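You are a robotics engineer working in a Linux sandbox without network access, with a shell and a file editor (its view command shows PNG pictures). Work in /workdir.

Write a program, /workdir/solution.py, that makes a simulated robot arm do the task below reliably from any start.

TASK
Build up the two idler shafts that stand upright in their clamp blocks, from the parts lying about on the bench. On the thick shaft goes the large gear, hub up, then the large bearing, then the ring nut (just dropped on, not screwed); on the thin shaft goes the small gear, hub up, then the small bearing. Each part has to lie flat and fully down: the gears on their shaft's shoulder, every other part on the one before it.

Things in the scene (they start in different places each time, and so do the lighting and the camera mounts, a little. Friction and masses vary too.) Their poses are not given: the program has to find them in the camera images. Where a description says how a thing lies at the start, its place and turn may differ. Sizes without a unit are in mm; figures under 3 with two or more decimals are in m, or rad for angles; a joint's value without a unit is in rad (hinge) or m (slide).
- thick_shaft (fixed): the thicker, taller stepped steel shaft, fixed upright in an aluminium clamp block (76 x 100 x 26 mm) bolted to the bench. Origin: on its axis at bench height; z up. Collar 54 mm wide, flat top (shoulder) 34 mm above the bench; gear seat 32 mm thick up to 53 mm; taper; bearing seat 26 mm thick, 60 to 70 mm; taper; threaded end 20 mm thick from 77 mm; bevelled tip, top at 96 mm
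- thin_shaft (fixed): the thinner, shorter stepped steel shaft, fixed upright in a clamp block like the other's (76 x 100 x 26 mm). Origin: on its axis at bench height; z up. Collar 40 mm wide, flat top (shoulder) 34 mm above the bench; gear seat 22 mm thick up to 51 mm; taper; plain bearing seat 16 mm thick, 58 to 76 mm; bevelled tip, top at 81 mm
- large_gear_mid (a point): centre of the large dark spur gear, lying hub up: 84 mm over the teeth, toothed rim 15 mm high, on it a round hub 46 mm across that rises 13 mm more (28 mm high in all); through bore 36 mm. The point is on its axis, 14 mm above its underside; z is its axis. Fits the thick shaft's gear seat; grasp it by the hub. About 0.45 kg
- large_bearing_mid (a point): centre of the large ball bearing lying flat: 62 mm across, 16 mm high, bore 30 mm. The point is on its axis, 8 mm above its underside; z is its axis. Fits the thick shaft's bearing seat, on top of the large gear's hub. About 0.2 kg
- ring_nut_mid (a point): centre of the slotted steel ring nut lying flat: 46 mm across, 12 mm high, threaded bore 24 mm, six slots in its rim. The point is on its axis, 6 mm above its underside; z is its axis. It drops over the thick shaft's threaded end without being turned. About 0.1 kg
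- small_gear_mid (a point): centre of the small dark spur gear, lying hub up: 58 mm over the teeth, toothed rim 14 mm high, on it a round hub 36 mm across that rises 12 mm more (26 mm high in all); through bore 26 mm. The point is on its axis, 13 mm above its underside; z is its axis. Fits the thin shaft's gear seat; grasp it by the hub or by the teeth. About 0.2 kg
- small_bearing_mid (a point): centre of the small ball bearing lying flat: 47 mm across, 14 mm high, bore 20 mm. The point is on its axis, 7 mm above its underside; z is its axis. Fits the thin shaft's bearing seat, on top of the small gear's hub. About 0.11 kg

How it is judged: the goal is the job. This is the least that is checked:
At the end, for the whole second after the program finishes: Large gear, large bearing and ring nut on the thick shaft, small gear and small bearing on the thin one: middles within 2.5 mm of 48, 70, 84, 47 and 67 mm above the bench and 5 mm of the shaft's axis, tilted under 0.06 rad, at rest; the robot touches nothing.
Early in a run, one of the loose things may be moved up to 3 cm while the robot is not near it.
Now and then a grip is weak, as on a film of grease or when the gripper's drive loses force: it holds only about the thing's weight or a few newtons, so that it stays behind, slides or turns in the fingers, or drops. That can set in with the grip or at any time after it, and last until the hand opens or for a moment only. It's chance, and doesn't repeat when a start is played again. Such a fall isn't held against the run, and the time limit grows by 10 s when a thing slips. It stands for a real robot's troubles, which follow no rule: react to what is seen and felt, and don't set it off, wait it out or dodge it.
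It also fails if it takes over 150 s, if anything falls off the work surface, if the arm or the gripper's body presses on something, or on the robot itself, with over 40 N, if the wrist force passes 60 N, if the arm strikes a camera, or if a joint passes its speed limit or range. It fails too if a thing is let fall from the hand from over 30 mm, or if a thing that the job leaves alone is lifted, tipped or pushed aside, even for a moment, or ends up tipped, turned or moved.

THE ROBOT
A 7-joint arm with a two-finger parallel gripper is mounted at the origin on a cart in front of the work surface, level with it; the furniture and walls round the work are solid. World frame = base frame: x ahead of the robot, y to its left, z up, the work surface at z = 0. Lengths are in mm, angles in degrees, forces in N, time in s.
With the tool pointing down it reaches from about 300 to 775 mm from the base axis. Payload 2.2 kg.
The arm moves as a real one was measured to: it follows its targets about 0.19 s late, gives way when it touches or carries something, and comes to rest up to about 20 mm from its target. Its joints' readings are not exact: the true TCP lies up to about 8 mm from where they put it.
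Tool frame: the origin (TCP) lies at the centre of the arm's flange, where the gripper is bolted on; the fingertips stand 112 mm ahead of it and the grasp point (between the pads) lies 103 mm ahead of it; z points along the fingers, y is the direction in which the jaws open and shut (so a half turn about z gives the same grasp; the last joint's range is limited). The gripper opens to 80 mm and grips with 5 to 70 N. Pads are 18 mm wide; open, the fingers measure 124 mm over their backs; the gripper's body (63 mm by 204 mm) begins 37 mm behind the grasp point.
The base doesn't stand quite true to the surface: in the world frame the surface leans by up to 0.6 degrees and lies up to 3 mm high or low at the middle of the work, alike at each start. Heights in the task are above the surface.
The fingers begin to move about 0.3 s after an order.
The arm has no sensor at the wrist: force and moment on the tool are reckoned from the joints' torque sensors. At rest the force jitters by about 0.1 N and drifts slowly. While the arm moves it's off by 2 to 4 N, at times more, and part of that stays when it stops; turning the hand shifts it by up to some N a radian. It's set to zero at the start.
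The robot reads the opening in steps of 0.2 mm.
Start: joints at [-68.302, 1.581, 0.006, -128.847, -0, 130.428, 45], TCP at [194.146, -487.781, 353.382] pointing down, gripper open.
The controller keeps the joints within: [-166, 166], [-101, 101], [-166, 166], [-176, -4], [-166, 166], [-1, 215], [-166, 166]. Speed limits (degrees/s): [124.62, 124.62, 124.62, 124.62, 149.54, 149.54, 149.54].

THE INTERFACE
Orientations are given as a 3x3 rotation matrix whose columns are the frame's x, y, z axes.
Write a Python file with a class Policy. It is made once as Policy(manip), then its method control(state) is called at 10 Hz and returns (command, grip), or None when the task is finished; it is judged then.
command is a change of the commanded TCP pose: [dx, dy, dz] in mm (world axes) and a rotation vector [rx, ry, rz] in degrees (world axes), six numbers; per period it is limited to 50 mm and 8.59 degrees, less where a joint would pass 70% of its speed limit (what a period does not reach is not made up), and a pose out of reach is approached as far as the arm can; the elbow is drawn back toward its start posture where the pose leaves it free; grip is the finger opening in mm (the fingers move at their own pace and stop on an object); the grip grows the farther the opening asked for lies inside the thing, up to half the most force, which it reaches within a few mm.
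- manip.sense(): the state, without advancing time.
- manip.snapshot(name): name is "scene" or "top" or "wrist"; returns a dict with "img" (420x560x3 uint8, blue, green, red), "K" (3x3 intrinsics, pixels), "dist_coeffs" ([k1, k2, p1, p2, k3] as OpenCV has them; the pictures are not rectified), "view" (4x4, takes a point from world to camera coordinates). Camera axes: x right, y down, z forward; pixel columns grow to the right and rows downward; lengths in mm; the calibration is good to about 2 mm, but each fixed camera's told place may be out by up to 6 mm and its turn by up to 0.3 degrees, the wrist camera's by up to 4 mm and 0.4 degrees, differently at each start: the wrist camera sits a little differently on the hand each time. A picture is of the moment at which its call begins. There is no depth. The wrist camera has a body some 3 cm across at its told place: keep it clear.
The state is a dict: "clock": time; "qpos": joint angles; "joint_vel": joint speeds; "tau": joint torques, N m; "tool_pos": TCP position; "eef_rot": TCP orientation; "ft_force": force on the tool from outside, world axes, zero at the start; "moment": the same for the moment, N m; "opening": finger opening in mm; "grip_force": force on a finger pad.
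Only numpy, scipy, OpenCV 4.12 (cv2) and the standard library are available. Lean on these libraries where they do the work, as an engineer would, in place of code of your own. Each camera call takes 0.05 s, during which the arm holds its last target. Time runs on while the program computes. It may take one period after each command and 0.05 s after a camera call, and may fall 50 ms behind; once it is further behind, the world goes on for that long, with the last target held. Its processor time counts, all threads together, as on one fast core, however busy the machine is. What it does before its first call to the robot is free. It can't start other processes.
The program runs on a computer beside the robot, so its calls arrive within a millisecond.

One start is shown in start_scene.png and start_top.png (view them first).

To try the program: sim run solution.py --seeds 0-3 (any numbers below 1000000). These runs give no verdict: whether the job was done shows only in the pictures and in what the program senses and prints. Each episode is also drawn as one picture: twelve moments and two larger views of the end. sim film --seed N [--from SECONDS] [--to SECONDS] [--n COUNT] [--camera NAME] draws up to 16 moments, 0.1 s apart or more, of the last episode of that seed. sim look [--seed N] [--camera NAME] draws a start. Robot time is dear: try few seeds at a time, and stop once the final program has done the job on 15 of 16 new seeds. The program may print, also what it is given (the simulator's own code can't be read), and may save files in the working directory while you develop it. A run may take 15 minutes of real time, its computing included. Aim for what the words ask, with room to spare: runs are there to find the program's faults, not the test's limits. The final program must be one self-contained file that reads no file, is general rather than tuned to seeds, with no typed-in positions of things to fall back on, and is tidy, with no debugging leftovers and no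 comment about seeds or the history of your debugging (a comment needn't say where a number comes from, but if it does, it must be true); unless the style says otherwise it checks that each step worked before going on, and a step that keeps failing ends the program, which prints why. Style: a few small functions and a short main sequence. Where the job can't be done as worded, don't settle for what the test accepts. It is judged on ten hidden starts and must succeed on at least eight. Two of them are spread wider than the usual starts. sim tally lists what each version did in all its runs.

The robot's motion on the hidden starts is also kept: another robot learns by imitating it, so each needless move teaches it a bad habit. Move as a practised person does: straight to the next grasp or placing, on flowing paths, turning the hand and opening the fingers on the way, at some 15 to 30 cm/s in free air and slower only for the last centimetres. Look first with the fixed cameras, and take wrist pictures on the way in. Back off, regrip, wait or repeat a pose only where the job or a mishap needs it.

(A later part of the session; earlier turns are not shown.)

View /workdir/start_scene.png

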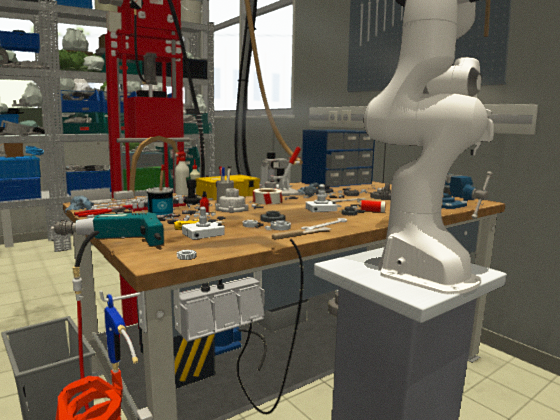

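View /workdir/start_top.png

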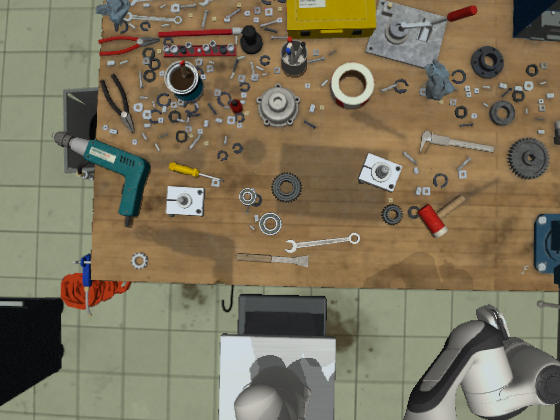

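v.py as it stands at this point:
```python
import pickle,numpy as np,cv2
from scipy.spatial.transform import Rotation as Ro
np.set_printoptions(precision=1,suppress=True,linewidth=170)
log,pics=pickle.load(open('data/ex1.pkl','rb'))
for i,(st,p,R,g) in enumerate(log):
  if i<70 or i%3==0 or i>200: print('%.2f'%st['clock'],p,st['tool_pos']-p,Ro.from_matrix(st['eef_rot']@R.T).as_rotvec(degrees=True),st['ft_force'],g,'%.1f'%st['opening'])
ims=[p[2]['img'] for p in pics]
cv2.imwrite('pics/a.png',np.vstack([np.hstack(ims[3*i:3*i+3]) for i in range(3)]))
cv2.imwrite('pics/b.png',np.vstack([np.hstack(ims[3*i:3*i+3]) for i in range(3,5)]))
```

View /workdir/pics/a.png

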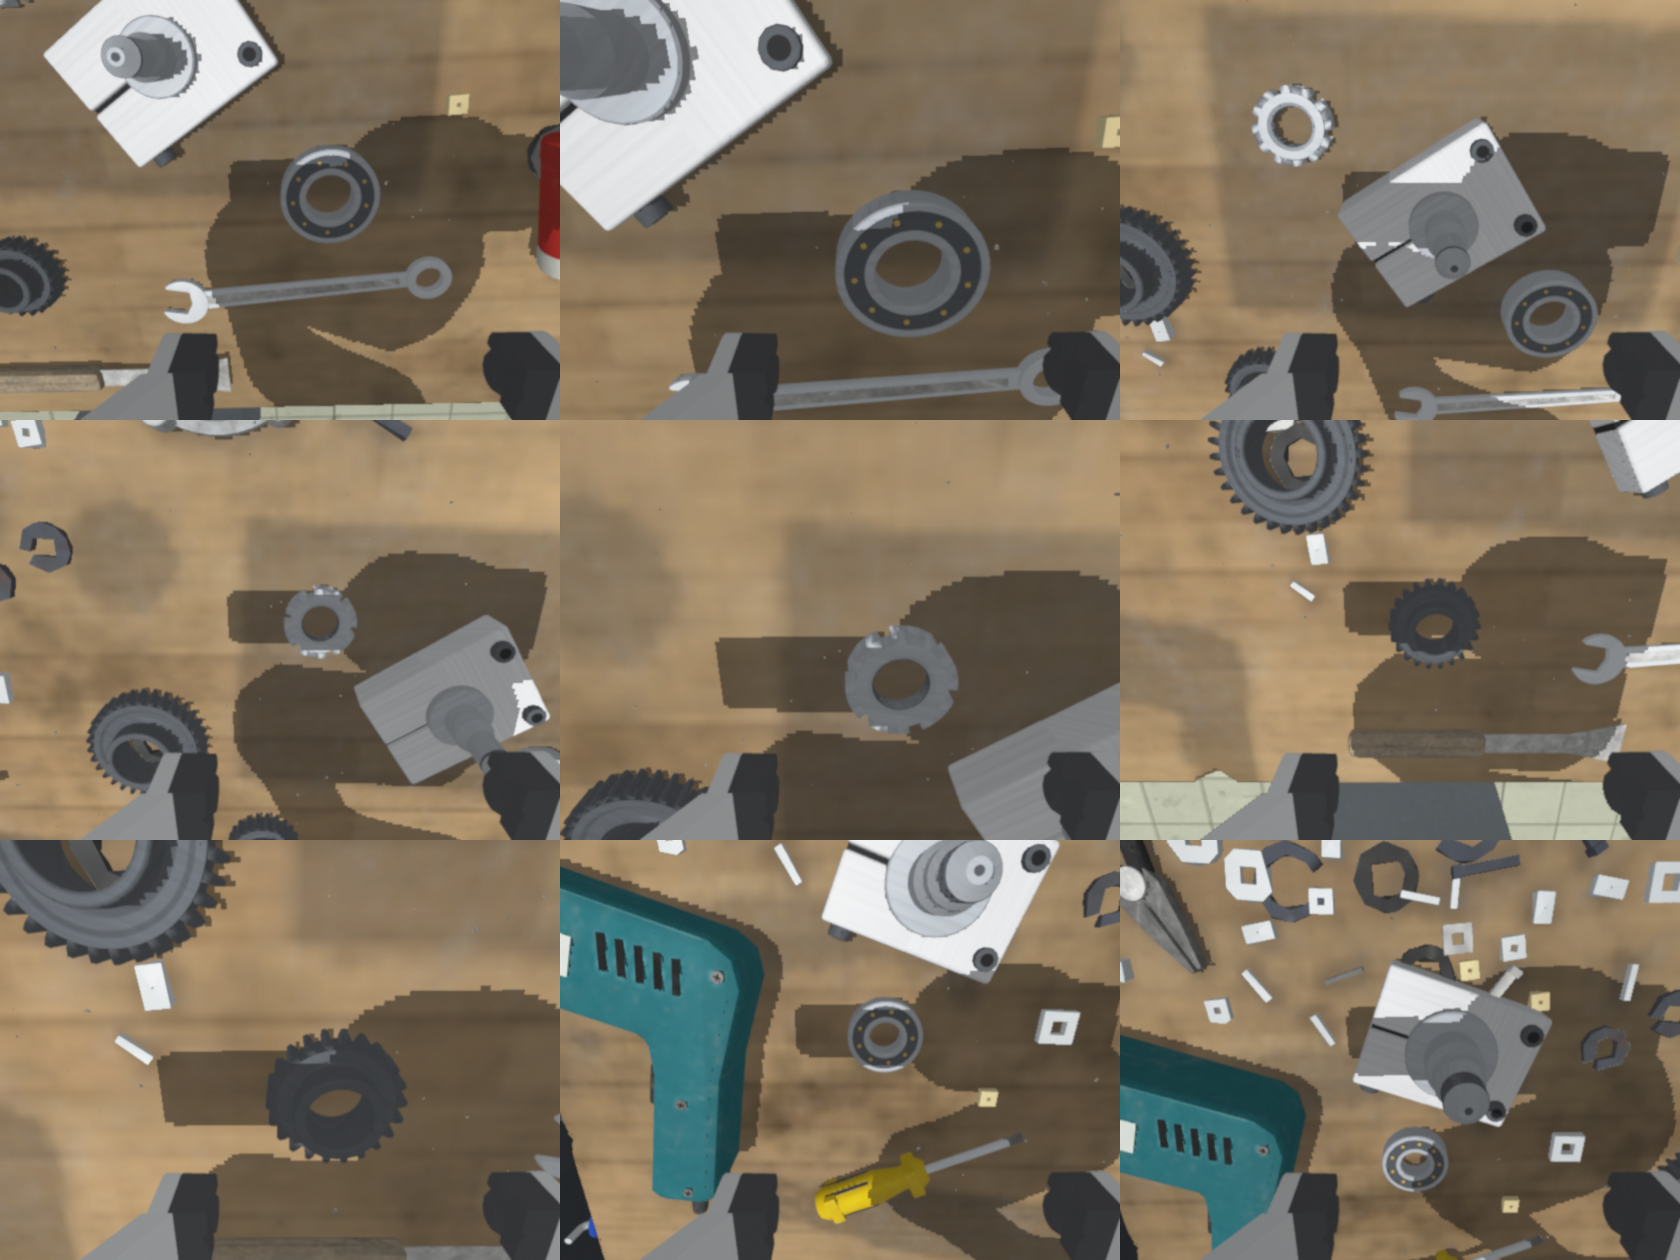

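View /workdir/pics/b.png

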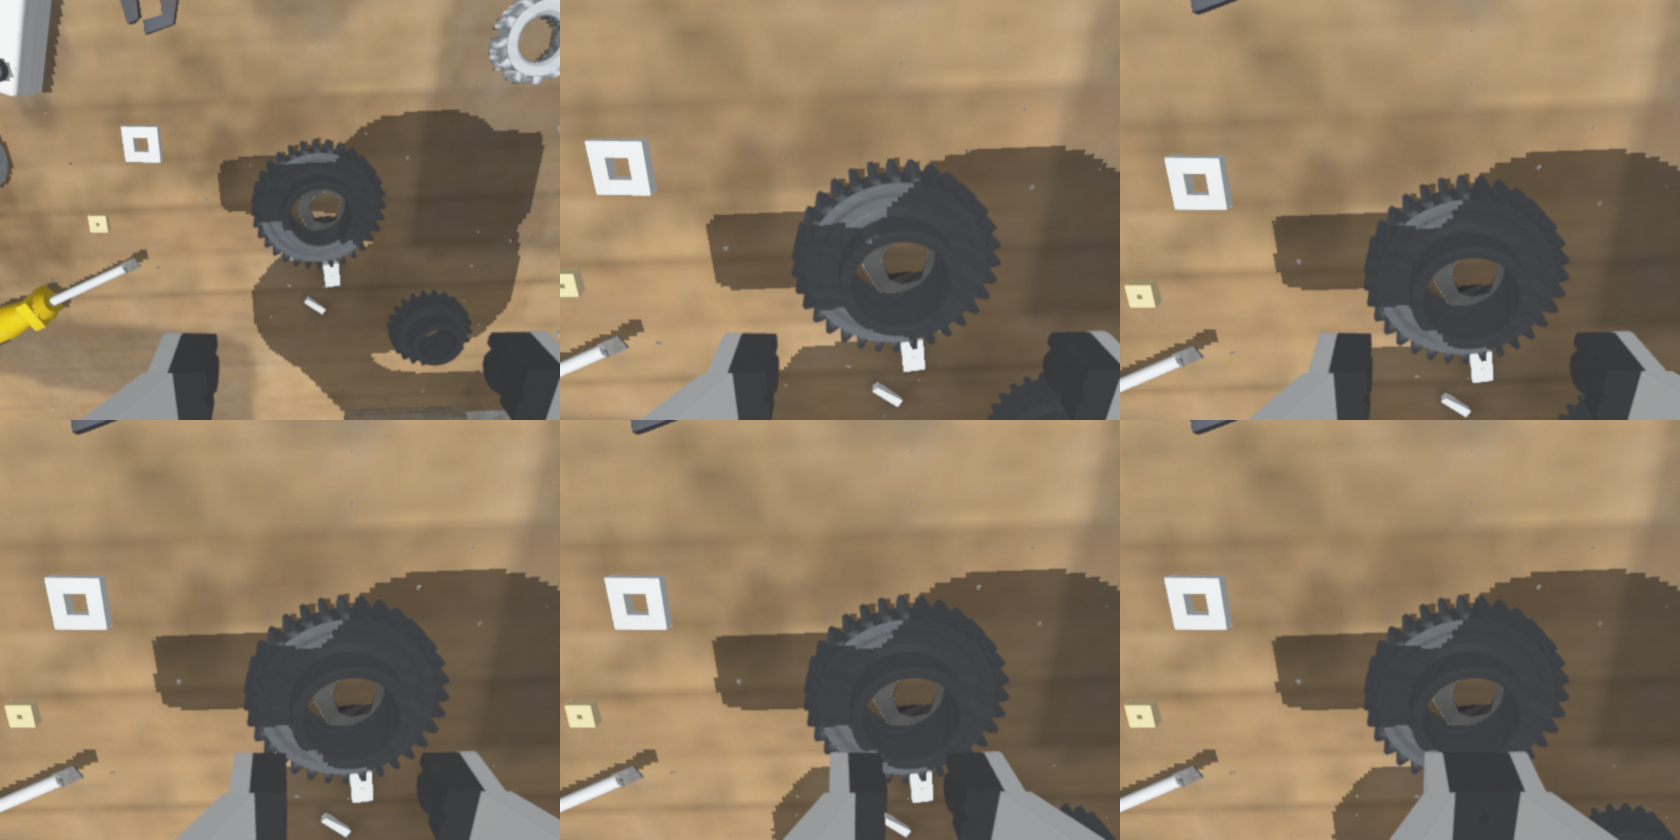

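```bash
cd /workdir; python3 -c "import matplotlib" ; cat > kin.py <<'E'
import numpy as np
from scipy.spatial.transform import Rotation as Ro
DH=[(0,333,0),(0,0,-90),(0,316,90),(82.5,0,90),(-82.5,384,-90),(0,0,90),(88,107,90)]
def fk(q):
    T=np.eye(4);ax=[];o=[]
    for (a,d,al),t in zip(DH,np.radians(q)):
        al=np.radians(al);ca,sa,c,s=np.cos(al),np.sin(al),np.cos(t),np.sin(t)
        T=T@np.array([[c,-s,0,a],[s*ca,c*ca,-sa,-sa*d],[s*sa,c*sa,ca,ca*d],[0,0,0,1]]);ax.append(T[:3,2]);o.append(T[:3,3])
    ax=np.array(ax);J=np.vstack([np.cross(ax,T[:3,3]-np.array(o)).T,ax.T])
    return T,J
E
cat > v.py <<'E'
import pickle,numpy as np,cv2
from kin import *
np.set_printoptions(precision=2,suppress=True,linewidth=190)
log,pics=pickle.load(open('data/ex1.pkl','rb'))
q0=log[0][0]['qpos'];qc=q0.copy();Rz=Ro.from_euler('z',-45,degrees=True).as_matrix()
print(fk(q0)[0][:3,3],log[0][0]['tool_pos'],fk(q0)[0][:3,:3]@Rz,log[0][0]['eef_rot'])
Q=[]
for i,(st,p,R,g) in enumerate(log):
    for k in range(10):
        T,J=fk(qc);e=np.r_[p-T[:3,3],Ro.from_matrix(R@(T[:3,:3]@Rz).T).as_rotvec()]
        J=J.copy();J[:3]/=1000;e[:3]/=1000;Jp=np.linalg.pinv(J)
        qc=qc+np.degrees(Jp@e)+(np.eye(7)-Jp@J)@(q0-qc)*.5
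    Q.append(qc.copy())
    if i%3==0 and i<300: print('%.2f'%st['clock'],qc-st['qpos'],st['joint_vel'].round(1), '%.2f'%st['qpos'][2])
E
python3 v.py
```

```text
[ 194.23 -487.98  350.9 ] [ 194.23 -487.98  350.9 ] [[ 0.37 -0.93 -0.  ]
 [-0.93 -0.37  0.  ]
 [-0.   -0.   -1.  ]] [[ 0.37 -0.93 -0.  ]
 [-0.93 -0.37  0.  ]
 [-0.   -0.   -1.  ]]
0.00 [ 0. -0. -0.  0.  0. -0.  0.] [-0.  -0.  -0.   0.   0.   0.1 -0. ] 0.01
0.30 [ 1.   -0.79  1.23 -1.84 -0.03  1.13 -1.65] [ 3.5 -0.   1.2 -1.6  0.   0.1 -0.5] 0.03
0.60 [ 2.05 -1.98  2.6  -3.96  0.02  2.79 -3.71] [ 11.6  -0.   10.5  -9.7  -0.    8.5 -10.5] 1.95
0.90 [ 2.26 -1.61  3.65 -3.53 -0.04  2.97 -4.57] [ 17.5   0.   14.  -10.8  -0.   11.  -14.9] 5.67
1.20 [ 1.05  1.32  4.88 -0.78 -1.28  2.73 -4.11] [ 20.6   1.5  14.1  -5.7  -0.    9.2 -15.3] 9.91
1.50 [-1.37  3.93  5.98  2.32 -3.44  1.54 -2.63] [ 19.4  11.    9.9   0.9  -6.8   9.9 -11.3] 13.54
1.80 [-4.08  4.05  6.62  3.38 -4.32  0.27 -1.06] [15.6 13.7  3.  10.7 -6.5  2.2 -8.3] 15.45
2.10 [-6.86  1.87  6.9   1.54 -3.98  0.02  0.56] [ 5.5  6.  -0.   5.4 -0.3  0.  -3.9] 15.61
2.40 [-8.    1.29  7.8   0.94 -3.98  0.02  1.32] [ 4.  -0.  -5.2  0.4 -0.  -0.  -1.7] 14.72
2.70 [-9.38  1.29  9.26  0.87 -3.98  0.02  1.56] [ 4.8  0.  -4.6  0.2 -0.   0.  -0.3] 13.26
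3.05 [-10.63   3.05  10.31   0.69  -5.34   1.69   2.59] [ 3.9  1.5 -4.   0.  -0.   2.5 -0. ] 11.84
3.35 [-10.67   6.31   9.72   0.91 -10.06   3.95   5.89] [ 5.8 19.8 -6.8 -0.  -0.  19.5  0. ] 10.19
3.65 [-10.86   3.84   9.79   1.56 -11.97   1.     7.73] [ 4.9 17.9 -5.9  0.  -1.6 16.4  0. ] 8.13
3.95 [-11.96   1.46  10.93   1.19 -11.89  -0.87   7.73] [ 2.7 -0.2 -2.4  1.3 -0.   0.1  0. ] 7.00
4.25 [-12.67   1.46  11.57   0.92 -11.89  -0.87   7.73] [ 2.2  0.  -2.1  0.1  0.  -0.   0. ] 6.35
4.60 [-13.22   1.31  12.38   1.03 -11.77  -1.14   7.88] [ 1.5  0.  -1.3  0.2  0.  -0.  -0. ] 5.69
4.90 [-12.53  -0.35  14.22   2.03 -10.4   -4.55   9.75] [ 8.2 -0.1 -0.   5.6  2.  -0.1 -0. ] 5.50
5.20 [-13.39  -0.95  16.34   2.94  -9.28  -6.78  10.54] [ 15.5  -7.2   0.   12.    1.5 -18.5  13. ] 5.51
5.50 [-15.14   0.41  17.59   3.05  -8.66  -5.79   9.2 ] [ 12.1  -4.5   0.8  13.1   1.  -17.3  11.4] 5.61
5.80 [-17.     0.97  17.79   1.12  -8.74  -3.4    7.6 ] [ 3.9  0.   0.   5.5  0.9 -5.4  2.8] 5.67
6.10 [-17.25   0.97  17.8    0.75  -8.99  -2.95   7.46] [-0.  -0.  -0.1  0.1  0.7 -0.1 -0. ] 5.67
6.40 [-17.49   0.97  18.1    0.75  -9.21  -2.94   7.46] [ 1.7  0.  -1.7 -0.   0.8  0.  -0. ] 5.36
6.75 [-17.35   1.35  18.63   1.31  -9.62  -3.17   8.25] [ 2.   0.1 -1.   0.1  0.7 -0.  -0. ] 4.85
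7.05 [-15.86   3.02  18.7    3.25 -10.39  -3.71  10.28] [ 9.2  0.1  0.   4.1 -0.  -3.3  8.9] 4.76
7.35 [-15.35   4.33  18.43   4.52 -11.1   -3.99  10.57] [11.6  6.5  0.  10.5  0.  -4.1 11.4] 4.76
7.65 [-15.78   3.82  18.13   3.86 -11.49  -3.88   9.78] [ 7.9  6.7  0.  10.1  0.  -3.5  7.6] 4.76
7.95 [-16.88   2.65  18.12   2.15 -11.52  -3.3    8.76] [ 1.1  1.7 -0.6  2.4  0.  -0.8  0.4] 4.74
8.25 [-17.1    2.51  18.52   1.92 -11.52  -3.21   8.75] [ 1.1 -0.  -1.5  0.1 -0.  -0.1  0.1] 4.34
8.55 [-17.52   2.51  18.93   1.91 -11.55  -3.2    8.75] [ 1.4  0.  -1.3  0.   0.4  0.  -0. ] 3.93
8.90 [-16.65   4.93  17.76   1.68 -12.84  -0.19   9.48] [ 1.3  5.1 -1.4  0.1  0.2  0.  -0. ] 3.51
9.20 [-14.79   6.15  15.39   2.1  -14.46   1.77  10.52] [ 1.5 18.8 -1.8 -0.   0.  17.5  0. ] 3.00
9.50 [-14.45   2.77  14.98   1.98 -14.84  -1.08  10.76] [ 1.  10.2 -1.1  3.1 -0.   6.5 -0. ] 2.53
9.80 [-14.68   1.91  15.2    1.3  -14.93  -1.47  10.76] [ 0.7 -0.  -0.6  1.4  0.6 -0.  -0. ] 2.31
10.10 [-14.89   1.91  15.39   1.18 -15.09  -1.47  10.76] [ 0.6 -0.  -0.6 -0.   0.5  0.1  0. ] 2.12
10.45 [-16.08  -0.67  16.47  -2.4  -15.37  -0.56  11.23] [ 0.6 -0.  -0.3 -0.   0.4 -0.   0. ] 1.94
10.75 [-21.17  -8.55  21.1  -12.01 -14.74   1.24  12.12] [  2.3 -24.3  -0.  -32.8   1.2   7.6   0. ] 1.93
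11.05 [-28.9  -11.22  28.97 -13.35  -8.     1.35   8.12] [  4.2 -45.9  -0.  -49.8   1.5   2.8   3.4] 1.93
11.35 [-30.59  -9.01  31.77  -8.29   2.69   0.57   0.25] [  3.7 -39.4  -0.  -38.    1.9  -0.    2.3] 1.92
11.65 [-30.84  -2.31  31.65  -1.78   3.39   0.39  -0.78] [ 0.3 -9.8  0.  -9.   0.2 -0.   0.2] 1.92
11.95 [-30.85  -1.68  31.65  -1.08   3.36   0.39  -0.79] [ 0.  -0.   0.  -0.  -0.   0.1  0. ] 1.92
12.25 [-30.86  -1.68  31.65  -1.09   3.36   0.39  -0.8 ] [ 0.2  0.   0.   0.   0.  -0.   0.1] 1.92
12.60 [-31.99   3.64  31.76  -1.02  -2.8    4.62   3.58] [ 0.2  3.  -0.  -4.7  0.  10.5  0.3] 1.92
12.90 [-28.09   8.1   25.31   1.05 -15.58   5.03  12.65] [ 0.4 27.3 -0.5 -0.8  0.  27.6  0.5] 1.89
13.20 [-25.72   3.29  22.38   1.56 -18.65   0.07  14.87] [ 0.5 15.3 -0.8  0.9  0.  12.3 -0. ] 1.62
13.50 [-25.85   1.91  22.52   1.11 -18.65  -0.82  14.87] [ 0.4  0.1 -0.3  1.2 -0.  -0.1  0. ] 1.48
13.80 [-25.96   1.91  22.61   1.01 -18.65  -0.82  14.87] [ 0.3  0.  -0.3  0.   0.  -0.   0. ] 1.39
14.15 [-25.46   1.91  23.27   1.61 -18.37  -1.52  15.67] [ 1.5  0.  -0.   0.7 -0.   0.   1.9] 1.32
14.45 [-24.62   2.26  25.5    3.82 -17.4   -4.76  17.21] [14.3  0.   0.   7.7 -0.  -3.2 14.7] 1.32
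14.75 [-24.21   3.88  26.73   6.27 -16.78  -6.54  17.28] [ 17.6   0.9   4.8  18.8   0.  -17.2  22.4] 2.08
15.05 [-22.63   6.02  25.81   8.43 -16.6   -7.29  16.39] [ 17.4   7.8   4.3  28.3  -2.  -20.5  22.8] 3.50
15.35 [-20.43   7.2   23.96   9.49 -16.2   -7.54  14.75] [ 15.4  13.2   2.2  33.9  -1.8 -20.9  18.1] 4.47
15.65 [-18.84   6.95  22.31   8.55 -15.79  -6.83  12.9 ] [ 11.7  14.3   0.1  31.5  -0.9 -17.6  11.5] 4.78
15.95 [-19.09   4.98  21.65   4.74 -15.63  -4.85  11.34] [ 5.1  9.4 -0.  18.   0.  -8.9  4.4] 4.78
16.25 [-19.63   3.48  21.66   2.22 -15.63  -3.73  10.91] [ 0.   1.6 -0.3  1.7  0.  -0.6  0. ] 4.77
16.55 [-19.84   3.37  21.97   2.08 -15.63  -3.68  10.91] [ 1.5  0.  -1.5  0.1 -0.  -0.1 -0. ] 4.45
16.90 [-20.29   3.57  22.36   2.42 -15.62  -3.81  10.77] [ 1.  -0.  -1.   0.1  0.  -0.   0. ] 3.94
17.20 [-19.64   5.52  21.37   5.73 -15.41  -4.98   9.09] [ 0.   5.5 -3.3 10.4 -0.  -4.8  0. ] 3.40
17.50 [-18.34   6.71  20.41   8.09 -14.88  -5.77   6.52] [-0.2 13.3 -4.8 22.7  0.  -9.4 -2.2] 2.07
17.80 [-16.42   6.1   19.4    7.7  -14.23  -5.54   5.65] [ -3.6  14.7  -1.6  24.5  -0.1 -10.   -5.4] 1.18
18.10 [-15.32   3.57  19.23   3.77 -14.04  -4.01   6.19] [-1.   7.3 -0.4 11.5 -0.  -4.1 -1.6] 0.88
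18.40 [-15.28   2.66  19.26   2.37 -14.04  -3.52   6.32] [ 0.   0.3 -0.   1.   0.  -0.6 -0.1] 0.84
18.70 [-15.28   2.65  19.26   2.27 -14.04  -3.44   6.34] [ 0.  0.  0.  0. -0. -0. -0.] 0.84
19.05 [-17.55   0.16  20.35  -2.29 -14.36  -1.58   6.17] [ 0.   0.  -1.3  0.   0.1  0.  -1.4] 0.78
19.35 [-25.65  -6.8   24.95 -13.83 -15.04   3.56   5.82] [ -9.  -19.5  -2.9 -37.2   1.5  15.6 -12.4] -0.02
19.65 [-32.94  -7.45  30.16 -14.32 -14.12   3.95   5.32] [-14.6 -34.   -4.2 -54.6   2.1  19.5 -19.5] -1.07
19.95 [-36.24  -4.03  33.91  -8.31 -12.18   2.32   5.36] [-11.  -25.   -4.  -38.3   0.9  12.7 -15.7] -2.40
20.25 [-34.95   0.19  34.61  -2.05 -12.01   0.36   7.35] [-0.4 -6.2  0.  -8.2  0.   2.5 -0.9] -2.93
20.55 [-34.95   0.67  34.61  -1.37 -12.01   0.08   7.38] [-0.  -0.  -0.1 -0.1 -0.   0.2  0. ] -2.92
20.85 [-34.95   0.67  34.61  -1.36 -12.01   0.06   7.38] [ 0.  0.  0.  0. -0. -0. -0.] -2.92
21.20 [-32.48   4.21  31.67  -1.   -14.87   2.71   9.35] [ 0.   1.1  0.1 -5.7  0.   8.9  0. ] -2.92
21.50 [-27.72   6.81  25.94   0.94 -18.83   3.03  12.11] [-0.1 21.2  0.6 -1.1  0.5 21.6 -0. ] -2.82
21.80 [-26.02   2.94  23.93   1.32 -19.78  -0.76  12.73] [-0.7 11.1  0.7  0.   0.   9.8 -0. ] -2.58
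22.10 [-25.86   2.11  23.79   1.18 -19.78  -1.5   12.73] [-0.4  0.1  0.3  1.2  0.   0.   0. ] -2.45
22.40 [-25.75   2.11  23.69   1.07 -19.77  -1.51  12.73] [-0.4  0.   0.3 -0.  -0.  -0.   0. ] -2.34
22.75 [-25.61   2.22  23.56   1.25 -19.76  -1.6   12.7 ] [-0.4 -0.   0.3  0.4 -0.   0.   0. ] -2.24
23.05 [-25.47   2.33  23.44   1.39 -19.75  -1.69  12.66] [-0.3  0.   0.2  0.  -0.  -0.   0. ] -2.16
23.35 [-25.38   2.34  23.37   1.3  -19.75  -1.69  12.66] [-0.3 -0.   0.2  0.1 -0.   0.1 -0. ] -2.09
23.65 [-25.26   2.45  23.27   1.43 -19.73  -1.79  12.63] [-0.3  0.   0.2  0.3 -0.  -0.   0. ] -2.02
23.95 [-25.14   2.56  23.18   1.58 -19.72  -1.88  12.59] [-0.3 -0.   0.2  0.4 -0.   0.   0. ] -1.96
24.25 [-25.04   2.67  23.09   1.71 -19.7   -1.97  12.56] [-0.2  0.   0.2  0.1  0.  -0.  -0. ] -1.91
24.55 [-24.97   2.67  23.04   1.62 -19.7   -1.97  12.56] [-0.2 -0.   0.2  0.1  0.   0.1 -0. ] -1.86
24.85 [-24.88   2.71  22.97   1.71 -19.69  -2.07  12.52] [-0.2  0.4  0.2  0.6 -0.   0.   0. ] -1.82
25.15 [-24.79   2.74  22.89   1.8  -19.67  -2.16  12.49] [-0.2  0.4  0.1  0.8  0.  -0.   0. ] -1.78
25.45 [-24.7    2.76  22.83   1.87 -19.66  -2.26  12.45] [-0.1  0.2  0.1  0.2  0.  -0.  -0. ] -1.74
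25.75 [-24.65   2.65  22.8    1.7  -19.65  -2.25  12.45] [-0.1  0.3  0.1  0.3  0.  -0.   0. ] -1.71
26.05 [-24.57   2.68  22.74   1.77 -19.64  -2.35  12.42] [-0.1  0.4  0.1  0.6 -0.  -0.  -0. ] -1.69
26.35 [-24.5    2.71  22.68   1.86 -19.62  -2.44  12.39] [-0.1  0.4  0.1  0.7 -0.   0.  -0. ] -1.66
26.65 [-24.43   2.57  22.68   1.64 -19.63  -2.41  12.46] [-0.   0.2  0.   0.1 -0.  -0.   0. ] -1.64
26.95 [-24.34   2.43  22.64   1.37 -19.67  -2.29  12.67] [-0.   0.   0.5  0.   0.   0.   0. ] -1.55
27.25 [-24.26   2.29  22.57   1.11 -19.71  -2.17  12.89] [ 0.  -0.   0.4  0.   0.  -0.   0. ] -1.42
27.55 [-24.17   2.15  22.51   0.86 -19.74  -2.05  13.1 ] [-0.  -0.   0.4 -0.  -0.   0.   0. ] -1.30
27.85 [-24.08   2.01  22.45   0.6  -19.78  -1.93  13.32] [-0.   0.   0.4  0.   0.   0.  -0. ] -1.18
28.15 [-23.98   1.88  22.39   0.34 -19.81  -1.82  13.54] [-0.   0.1  0.4 -0.   0.   0.   0. ] -1.06
28.45 [-23.89   1.74  22.32   0.11 -19.85  -1.71  13.76] [-0.   0.   0.4 -0.3  0.   0.  -0. ] -0.94
28.75 [-23.96   1.68  22.24   0.1  -19.85  -1.65  13.72] [-0.   0.  -0.1 -0.2 -0.   0.  -0. ] -0.84
29.05 [-24.12   1.65  22.23   0.08 -19.84  -1.62  13.55] [ 0.   0.   0.  -0.1 -0.  -0.  -0. ] -0.84
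29.35 [-24.27   1.62  22.22   0.06 -19.83  -1.6   13.39] [ 0.  0.  0. -0.  0. -0.  0.] -0.84
29.65 [-24.41   1.59  22.21   0.03 -19.81  -1.57  13.23] [-0.2  0.  -0.  -0.1  0.1 -0.1 -0. ] -0.84
29.95 [-24.43   1.56  22.2    0.01 -19.8   -1.55  13.06] [-0.6  0.   0.  -0.1 -0.   0.  -0. ] -0.84
30.25 [-24.43   1.54  22.19  -0.02 -19.79  -1.53  12.89] [-0.5  0.   0.  -0.1 -0.   0.  -0. ] -0.84
Traceback (most recent call last):
  File "<string>", line 1, in <module>
    import matplotlib
ModuleNotFoundError: No module named 'matplotlib'
```

```bash
cd /workdir; cat > v.py <<'E'
import pickle,numpy as np,cv2
from kin import *
np.set_printoptions(precision=2,suppress=True,linewidth=190)
log,pics=pickle.load(open('data/ex1.pkl','rb'))
for i,(st,p,R,g) in enumerate(log):
    T,J=fk(st['qpos']);e=np.r_[p-T[:3,3],Ro.from_matrix(R@st['eef_rot'].T).as_rotvec()]
    k=[0,1,3,4,5,6]
    eq=np.degrees(np.linalg.solve(J[:,k],e))
    if 25<i<130 or (205<i<300 and i%2): print('%.2f'%st['clock'],eq,st['joint_vel'].round(1))
E
python3 v.py
```

```text
2.60 [-0.03  0.64  0.81 -0.65  0.24 -0.82] [ 4.8  0.  -4.8  0.2 -0.  -0.1 -0.5]
2.70 [-0.04  0.61  0.79 -0.48  0.25 -0.9 ] [ 4.8  0.  -4.6  0.2 -0.   0.  -0.3]
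2.80 [-0.06  0.59  0.78 -0.32  0.25 -0.99] [ 4.6  0.  -4.5  0.1 -0.  -0.1 -0.3]
2.95 [-0.09  1.03  0.7  -0.31  0.78 -0.96] [ 3.2 -0.  -3.1 -0.   0.   0.1 -0.1]
3.05 [-0.14  2.2   0.54 -0.72  2.05 -0.66] [ 3.9  1.5 -4.   0.  -0.   2.5 -0. ]
3.15 [-0.21  3.56  0.34 -1.3   3.44 -0.26] [ 4.8  6.8 -5.   0.   0.   8.2 -0. ]
3.25 [-0.28  4.61  0.24 -1.95  4.44  0.19] [ 5.5 13.8 -6.   0.   0.  14.6 -0. ]
3.35 [-0.33  5.1   0.33 -2.58  4.8   0.62] [ 5.8 19.8 -6.8 -0.  -0.  19.5  0. ]
3.45 [-0.34  4.95  0.6  -2.95  4.45  0.98] [ 5.8 22.8 -7.2  0.  -2.7 21.7 -0. ]
3.55 [-0.28  4.16  0.92 -2.93  3.48  1.18] [ 5.5 22.2 -6.9  0.  -2.8 20.7  0. ]
3.65 [-0.18  2.71  1.13 -2.57  2.    1.1 ] [ 4.9 17.9 -5.9  0.  -1.6 16.4  0. ]
3.75 [-0.09  1.23  1.12 -2.14  0.7   0.87] [ 4.  11.2 -4.3  1.1  0.   8.9  0. ]
3.85 [-0.06  0.45  0.96 -1.84  0.16  0.67] [ 3.2  4.1 -3.   1.8 -0.   2.3  0. ]
3.95 [-0.06  0.27  0.8  -1.59  0.11  0.49] [ 2.7 -0.2 -2.4  1.3 -0.   0.1  0. ]
4.05 [-0.08  0.26  0.64 -1.39  0.12  0.35] [ 2.5 -0.  -2.1  1.3  0.   0.1  0. ]
4.15 [-0.08  0.25  0.55 -1.18  0.13  0.2 ] [ 2.3 -0.  -2.2  0.5  0.   0.1 -0. ]
4.25 [-0.07  0.24  0.52 -0.99  0.14  0.06] [ 2.2  0.  -2.1  0.1  0.  -0.   0. ]
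4.35 [-0.06  0.23  0.52 -0.79  0.14 -0.07] [ 2.1 -0.  -2.  -0.   0.  -0.  -0. ]
4.45 [-0.05  0.22  0.51 -0.61  0.15 -0.2 ] [ 2.  -0.  -1.9  0.   0.  -0.  -0.1]
4.60 [ 0.23  0.04  0.62 -0.28 -0.12 -0.19] [ 1.5  0.  -1.3  0.2  0.  -0.  -0. ]
4.70 [ 0.92 -0.43  0.89  0.06 -0.89  0.25] [ 2.3  0.  -1.   1.   0.  -0.   0. ]
4.80 [ 1.75 -1.1   1.21  0.47 -2.06  0.99] [ 4.6  0.  -0.2  3.1  0.  -0.   0. ]
4.90 [ 2.49 -1.89  1.48  0.78 -3.56  2.  ] [ 8.2 -0.1 -0.   5.6  2.  -0.1 -0. ]
5.00 [ 3.   -2.6   1.72  0.85 -4.94  3.03] [11.7 -2.3  0.1  8.2  2.5 -8.1  4.8]
5.10 [ 3.24 -2.92  1.96  0.96 -5.64  3.46] [ 14.3  -5.3  -0.   10.5   1.7 -14.9  10.5]
5.20 [ 3.23 -2.82  2.22  1.06 -5.87  3.49] [ 15.5  -7.2   0.   12.    1.5 -18.5  13. ]
5.30 [ 3.03 -2.42  2.47  1.11 -5.8   3.31] [ 15.5  -7.4   0.   13.    1.3 -19.7  13.5]
5.40 [ 2.69 -1.9   2.62  1.09 -5.5   3.02] [ 14.   -6.3   0.6  13.4   1.1 -19.1  12.8]
5.50 [ 2.21 -1.41  2.57  1.03 -5.01  2.64] [ 12.1  -4.5   0.8  13.1   1.  -17.3  11.4]
5.60 [ 1.64 -1.02  2.23  0.95 -4.32  2.16] [ 10.   -2.7   0.3  11.8   0.8 -14.2   9.1]
5.70 [ 0.95 -0.77  1.55  0.86 -3.42  1.59] [  7.3  -1.2  -0.    9.2   0.8 -10.1   6.2]
5.80 [ 0.39 -0.68  0.86  0.76 -2.65  1.15] [ 3.9  0.   0.   5.5  0.9 -5.4  2.8]
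5.90 [ 0.15 -0.67  0.54  0.66 -2.31  1.02] [ 0.9  0.  -0.   1.5  0.9 -1.7  0.2]
6.00 [ 0.14 -0.67  0.5   0.58 -2.23  1.02] [ 0.  -0.  -0.  -0.   0.8 -0.5 -0. ]
6.10 [ 0.14 -0.67  0.5   0.5  -2.2   1.03] [-0.  -0.  -0.1  0.1  0.7 -0.1 -0. ]
6.20 [ 0.15 -0.67  0.5   0.45 -2.19  1.02] [ 0.4  0.  -0.7 -0.   0.7 -0.  -0. ]
6.30 [ 0.18 -0.68  0.5   0.43 -2.19  0.98] [ 1.2 -0.  -1.5  0.   0.7  0.  -0. ]
6.40 [ 0.19 -0.68  0.5   0.44 -2.18  0.92] [ 1.7  0.  -1.7 -0.   0.8  0.  -0. ]
6.50 [ 0.18 -0.69  0.5   0.45 -2.18  0.86] [ 1.8  0.  -1.7 -0.   0.8 -0.  -0. ]
6.65 [ 0.35 -0.6   0.64  0.45 -2.23  0.97] [ 1.4 -0.  -1.2  0.   0.5  0.  -0. ]
6.75 [ 0.82 -0.36  1.03  0.41 -2.38  1.48] [ 2.   0.1 -1.   0.1  0.7 -0.  -0. ]
6.85 [ 1.4   0.02  1.59  0.32 -2.58  2.24] [ 3.8  0.  -0.5  1.2  0.8 -0.9  1.2]
6.95 [ 1.89  0.53  2.21  0.24 -2.72  2.89] [ 6.4  0.  -0.   2.7 -0.  -2.3  5.8]
7.05 [ 2.2   1.15  2.85  0.17 -2.8   3.27] [ 9.2  0.1  0.   4.1 -0.  -3.3  8.9]
7.15 [ 2.32  1.76  3.44  0.1  -2.85  3.45] [11.   2.   0.   6.5  0.  -3.9 10.7]
7.25 [ 2.3   2.17  3.85  0.03 -2.89  3.47] [11.7  4.5  0.   8.7  0.  -4.  11.5]
7.35 [ 2.17  2.36  4.06 -0.03 -2.94  3.37] [11.6  6.5  0.  10.5  0.  -4.1 11.4]
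7.45 [ 1.94  2.35  4.08 -0.08 -2.96  3.16] [10.8  7.4  0.  11.2 -0.  -4.  10.6]
7.55 [ 1.62  2.17  3.88 -0.12 -2.92  2.86] [ 9.6  7.4  0.  11.1 -0.  -3.9  9.3]
7.65 [ 1.19  1.86  3.46 -0.13 -2.8   2.45] [ 7.9  6.7  0.  10.1  0.  -3.5  7.6]
7.75 [ 0.66  1.42  2.81 -0.13 -2.58  1.95] [ 5.8  5.4  0.   8.   0.  -2.8  5.3]
7.85 [ 0.22  0.98  2.17 -0.11 -2.36  1.53] [ 3.1  3.6  0.   5.2  0.  -1.7  2.7]
7.95 [ 0.04  0.72  1.81 -0.1  -2.24  1.37] [ 1.1  1.7 -0.6  2.4  0.  -0.8  0.4]
8.05 [ 0.06  0.61  1.66 -0.03 -2.19  1.32] [ 0.5  0.6 -1.4  0.9  0.  -0.3  0. ]
8.15 [ 0.15  0.58  1.61  0.06 -2.17  1.26] [ 0.7  0.1 -1.5  0.2 -0.  -0.2  0. ]
8.25 [ 0.2   0.57  1.59  0.15 -2.15  1.2 ] [ 1.1 -0.  -1.5  0.1 -0.  -0.1  0.1]
8.35 [ 0.21  0.57  1.58  0.24 -2.15  1.14] [ 1.4  0.  -1.4  0.  -0.  -0.  -0. ]
8.45 [ 0.19  0.56  1.58  0.33 -2.15  1.08] [ 1.4 -0.1 -1.3  0.   0.  -0.  -0. ]
8.55 [ 0.18  0.56  1.57  0.39 -2.14  1.03] [ 1.4  0.  -1.3  0.   0.4  0.  -0. ]
8.70 [ 0.16  0.94  1.52  0.38 -1.7   0.99] [ 1.   0.1 -1.  -0.1  0.4  0.  -0. ]
8.80 [ 0.14  1.89  1.37  0.26 -0.55  1.04] [ 1.1  1.4 -1.2 -0.   0.4  0.1  0. ]
8.90 [0.12 3.01 1.2  0.12 1.06 1.12] [ 1.3  5.1 -1.4  0.1  0.2  0.  -0. ]
9.00 [0.1  3.96 1.1  0.01 2.74 1.2 ] [ 1.5 10.4 -1.7 -0.   0.   5.6  0. ]
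9.10 [ 0.09  4.44  1.17 -0.08  3.45  1.25] [ 1.5 15.8 -1.8 -0.  -0.  14.  -0. ]
9.20 [ 0.1   4.37  1.41 -0.13  3.27  1.28] [ 1.5 18.8 -1.8 -0.   0.  17.5  0. ]
9.30 [ 0.11  3.73  1.69 -0.12  2.47  1.27] [ 1.4 18.7 -1.7  0.6 -0.  16.9  0. ]
9.40 [ 0.13  2.47  1.74 -0.01  1.3   1.2 ] [ 1.2 15.9 -1.5  2.2 -0.  12.6 -0. ]
9.50 [0.16 1.16 1.5  0.12 0.32 1.11] [ 1.  10.2 -1.1  3.1 -0.   6.5 -0. ]
9.60 [ 0.17  0.45  1.2   0.21 -0.06  1.04] [ 0.8  3.9 -0.8  2.8  0.   1.3 -0. ]
9.70 [ 0.16  0.29  1.    0.26 -0.08  1.  ] [ 0.7 -0.2 -0.6  1.4  0.5  0.  -0. ]
9.80 [ 0.15  0.29  0.83  0.26 -0.08  0.96] [ 0.7 -0.  -0.6  1.4  0.6 -0.  -0. ]
9.90 [ 0.14  0.29  0.73  0.25 -0.08  0.92] [ 0.7  0.  -0.6  0.5  0.6  0.  -0. ]
10.00 [ 0.13  0.29  0.71  0.26 -0.08  0.88] [ 0.7  0.  -0.6 -0.   0.5 -0.  -0. ]
10.10 [ 0.13  0.29  0.71  0.27 -0.08  0.84] [ 0.6 -0.  -0.6 -0.   0.5  0.1  0. ]
10.20 [ 0.13  0.29  0.71  0.28 -0.08  0.8 ] [ 0.6  0.  -0.6 -0.   0.5  0.  -0. ]
10.35 [ 0.16 -0.42 -0.26  0.32  0.18  0.79] [ 0.4  0.  -0.3 -0.   0.3  0.  -0. ]
10.45 [ 0.25 -2.39 -2.93  0.37  0.9   0.89] [ 0.6 -0.  -0.3 -0.   0.4 -0.   0. ]
10.55 [ 0.37 -5.3  -6.86  0.42  1.96  1.05] [ 1.  -2.3 -0.1 -4.4  0.8  1.2  0. ]
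10.65 [  0.47  -8.27 -10.63   0.46   2.83   1.26] [  1.5 -12.4   0.  -19.1   0.9   6.    0. ]
10.75 [  0.58 -10.55 -13.29   0.54   3.3    1.49] [  2.3 -24.3  -0.  -32.8   1.2   7.6   0. ]
10.85 [  0.68 -11.92 -14.69   0.64   3.44   1.68] [  3.  -34.6   0.  -42.5   1.3   6.8   1.5]
10.95 [  0.77 -12.46 -14.97   0.79   3.31   1.7 ] [  3.7 -42.   -0.  -48.    1.2   5.    2.9]
11.05 [  0.85 -12.3  -14.33   0.94   2.94   1.62] [  4.2 -45.9  -0.  -49.8   1.5   2.8   3.4]
11.15 [  0.91 -11.58 -12.97   1.06   2.43   1.52] [  4.3 -46.7  -0.  -48.4   1.9   0.6   3.3]
11.25 [  0.92 -10.3  -11.02   1.11   1.83   1.42] [  4.2 -44.5   0.  -44.3   2.1   0.1   2.9]
11.35 [ 0.85 -8.42 -8.58  1.08  1.18  1.33] [  3.7 -39.4  -0.  -38.    1.9  -0.    2.3]
11.45 [ 0.69 -5.84 -5.71  0.97  0.72  1.21] [  2.8 -31.5   0.  -29.4   1.4  -0.    1.7]
11.55 [ 0.51 -3.34 -3.21  0.87  0.52  1.1 ] [  1.4 -20.7  -0.  -18.8   0.7  -0.1   1. ]
11.65 [ 0.44 -1.88 -1.81  0.83  0.45  1.05] [ 0.3 -9.8  0.  -9.   0.2 -0.   0.2]
11.75 [ 0.43 -1.31 -1.25  0.82  0.43  1.05] [-0.  -2.3  0.  -2.7  0.1  0.   0. ]
11.85 [ 0.44 -1.25 -1.12  0.81  0.43  1.05] [ 0.  -0.  -0.  -0.5  0.1  0.1 -0. ]
11.95 [ 0.44 -1.25 -1.1   0.81  0.43  1.05] [ 0.  -0.   0.  -0.  -0.   0.1  0. ]
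12.05 [ 0.44 -1.25 -1.1   0.81  0.43  1.05] [-0. -0.  0.  0. -0.  0. -0.]
12.15 [ 0.43 -1.25 -1.1   0.81  0.43  1.05] [ 0.1  0.  -0.  -0.  -0.  -0.   0. ]
12.25 [ 0.42 -1.25 -1.1   0.81  0.43  1.04] [ 0.2  0.   0.   0.   0.  -0.   0.1]
12.40 [ 0.38 -0.67 -1.17  0.76  1.08  1.06] [ 0.2 -0.  -0.  -0.1 -0.   0.   0.1]
12.50 [ 0.35  0.87 -1.29  0.63  2.78  1.14] [ 0.1 -0.   0.  -1.5  0.   1.4  0.2]
12.60 [ 0.31  2.99 -1.18  0.45  4.64  1.26] [ 0.2  3.  -0.  -4.7  0.  10.5  0.3]
12.70 [ 0.25  4.94 -0.8   0.22  5.93  1.39] [ 0.2 11.8  0.  -5.4 -0.  19.7  0.5]
12.80 [ 0.18  6.13 -0.25 -0.03  6.41  1.52] [ 0.2 21.1 -0.  -3.9 -0.  25.8  0.6]
12.90 [ 0.13  6.31  0.27 -0.29  6.06  1.64] [ 0.4 27.3 -0.5 -0.8  0.  27.6  0.5]
13.00 [ 0.11  5.45  0.64 -0.49  4.91  1.74] [ 0.6 28.1 -1.   0.1 -0.  26.5  0.2]
13.10 [ 0.13  3.63  0.9  -0.56  3.02  1.78] [ 0.6 23.5 -1.   0.  -0.  21.5  0. ]
13.20 [ 0.17  1.7   0.95 -0.54  1.27  1.76] [ 0.5 15.3 -0.8  0.9  0.  12.3 -0. ]
21.20 [-0.08  1.75 -1.5   1.78  3.86 -2.26] [ 0.   1.1  0.1 -5.7  0.   8.9  0. ]
21.40 [-0.08  4.38 -0.45  2.19  5.12 -2.52] [-0.  15.7  0.5 -4.   0.1 20.1  0. ]
21.60 [-0.09  3.81  0.39  2.56  3.82 -2.85] [-0.6 21.9  0.8 -0.   0.4 20.7  0. ]
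21.80 [-0.05  0.94  0.65  2.71  0.96 -3.04] [-0.7 11.1  0.7  0.   0.   9.8 -0. ]
22.00 [-0.03  0.11  0.63  2.69  0.2  -3.04] [-0.4  0.2  0.4  1.1  0.   0.1  0. ]
22.20 [-0.04  0.11  0.43  2.62  0.2  -2.99] [-0.4 -0.   0.3  0.5  0.   0.  -0. ]
22.40 [-0.04  0.11  0.4   2.56  0.2  -2.94] [-0.4  0.   0.3 -0.  -0.  -0.   0. ]
22.65 [-0.07  0.21  0.61  2.49  0.11 -2.92] [-0.3  0.   0.2  0.1 -0.   0.  -0. ]
22.85 [-0.06  0.21  0.55  2.45  0.11 -2.89] [-0.3  0.   0.3  0.4  0.  -0.   0. ]
23.05 [-0.07  0.32  0.72  2.41  0.02 -2.87] [-0.3  0.   0.2  0.  -0.  -0.   0. ]
23.25 [-0.06  0.33  0.66  2.37  0.01 -2.84] [-0.3  0.   0.3  0.4 -0.   0.   0. ]
23.45 [-0.07  0.43  0.83  2.33 -0.08 -2.83] [-0.3 -0.   0.2  0.  -0.   0.  -0. ]
23.65 [-0.07  0.43  0.77  2.3  -0.08 -2.8 ] [-0.3  0.   0.2  0.3 -0.  -0.   0. ]
23.85 [-0.08  0.55  0.94  2.27 -0.17 -2.8 ] [-0.2  0.   0.2  0.1 -0.  -0.   0. ]
24.05 [-0.07  0.55  0.87  2.23 -0.17 -2.77] [-0.2 -0.   0.2  0.3  0.   0.  -0. ]
24.25 [-0.08  0.65  1.05  2.21 -0.27 -2.77] [-0.2  0.   0.2  0.1  0.  -0.  -0. ]
24.45 [-0.08  0.65  0.98  2.18 -0.27 -2.75] [-0.2 -0.   0.1  0.3 -0.  -0.  -0. ]
24.65 [-0.09  0.76  1.16  2.16 -0.36 -2.75] [-0.1  0.1  0.2  0.  -0.  -0.  -0. ]
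24.85 [-0.08  0.7   1.05  2.13 -0.36 -2.73] [-0.2  0.4  0.2  0.6 -0.   0.   0. ]
25.05 [-0.09  0.75  1.18  2.12 -0.45 -2.74] [-0.1  0.2  0.1  0.2  0.   0.  -0. ]
25.25 [-0.08  0.68  1.06  2.09 -0.45 -2.72] [-0.1  0.4  0.1  0.6 -0.  -0.  -0. ]
25.45 [-0.09  0.74  1.21  2.08 -0.55 -2.73] [-0.1  0.2  0.1  0.2  0.  -0.  -0. ]
25.65 [-0.09  0.67  1.09  2.06 -0.55 -2.72] [-0.1  0.4  0.1  0.6  0.  -0.  -0. ]
25.85 [-0.1   0.73  1.23  2.05 -0.64 -2.73] [-0.1  0.2  0.1  0.2 -0.   0.   0. ]
26.05 [-0.09  0.66  1.11  2.04 -0.64 -2.71] [-0.1  0.4  0.1  0.6 -0.  -0.  -0. ]
26.25 [-0.1   0.73  1.25  2.03 -0.74 -2.72] [-0.1  0.1  0.1  0.2 -0.   0.   0. ]
26.45 [-0.09  0.65  1.13  2.01 -0.74 -2.71] [-0.1  0.4  0.1  0.6  0.  -0.  -0. ]
26.65 [-0.02  0.56  0.98  2.   -0.7  -2.64] [-0.   0.2  0.   0.1 -0.  -0.   0. ]
26.85 [ 0.04  0.46  0.81  1.94 -0.62 -2.48] [-0.   0.   0.4  0.  -0.  -0.   0. ]
27.05 [ 0.06  0.36  0.63  1.85 -0.54 -2.3 ] [-0.  -0.   0.5  0.   0.   0.  -0. ]
27.25 [ 0.09  0.26  0.46  1.76 -0.46 -2.12] [ 0.  -0.   0.4  0.   0.  -0.   0. ]
27.45 [ 0.13  0.17  0.28  1.68 -0.39 -1.94] [ 0.   0.   0.4 -0.   0.  -0.   0. ]
27.65 [ 0.16  0.07  0.11  1.6  -0.31 -1.76] [ 0.   0.   0.4  0.   0.  -0.  -0. ]
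27.85 [ 0.19 -0.02 -0.06  1.52 -0.23 -1.58] [-0.   0.   0.4  0.   0.   0.  -0. ]
28.05 [ 0.22 -0.12 -0.23  1.43 -0.16 -1.4 ] [-0.  -0.   0.4 -0.  -0.   0.   0. ]
28.25 [ 0.26 -0.21 -0.41  1.36 -0.08 -1.22] [ 0.  -0.   0.4 -0.   0.  -0.   0. ]
28.45 [ 0.29 -0.3  -0.55  1.27 -0.   -1.04] [-0.   0.   0.4 -0.3  0.   0.  -0. ]
28.65 [ 0.21 -0.36 -0.58  1.2   0.05 -0.98] [-0.   0.   0.4 -0.4 -0.   0.   0. ]
28.85 [ 0.09 -0.38 -0.56  1.18  0.06 -1.07] [ 0.   0.  -0.  -0.1  0.  -0.  -0. ]
29.05 [-0.02 -0.39 -0.58  1.18  0.08 -1.18] [ 0.   0.   0.  -0.1 -0.  -0.  -0. ]
29.25 [-0.12 -0.41 -0.6   1.18  0.09 -1.28] [-0.  -0.  -0.  -0.1 -0.  -0.   0. ]
29.45 [-0.23 -0.43 -0.62  1.18  0.11 -1.39] [-0.   0.   0.  -0.1  0.   0.   0. ]
29.65 [-0.32 -0.45 -0.63  1.18  0.13 -1.49] [-0.2  0.  -0.  -0.1  0.1 -0.1 -0. ]
29.85 [-0.34 -0.46 -0.65  1.18  0.14 -1.59] [-0.5 -0.   0.  -0.1  0.   0.  -0. ]
30.05 [-0.34 -0.48 -0.67  1.18  0.16 -1.7 ] [-0.5  0.   0.  -0.  -0.   0.  -0. ]
30.25 [-0.35 -0.49 -0.68  1.17  0.17 -1.81] [-0.5  0.   0.  -0.1 -0.   0.  -0. ]
30.45 [-0.36 -0.51 -0.7   1.17  0.18 -1.91] [-0.5  0.   0.  -0.  -0.  -0.  -0. ]
```

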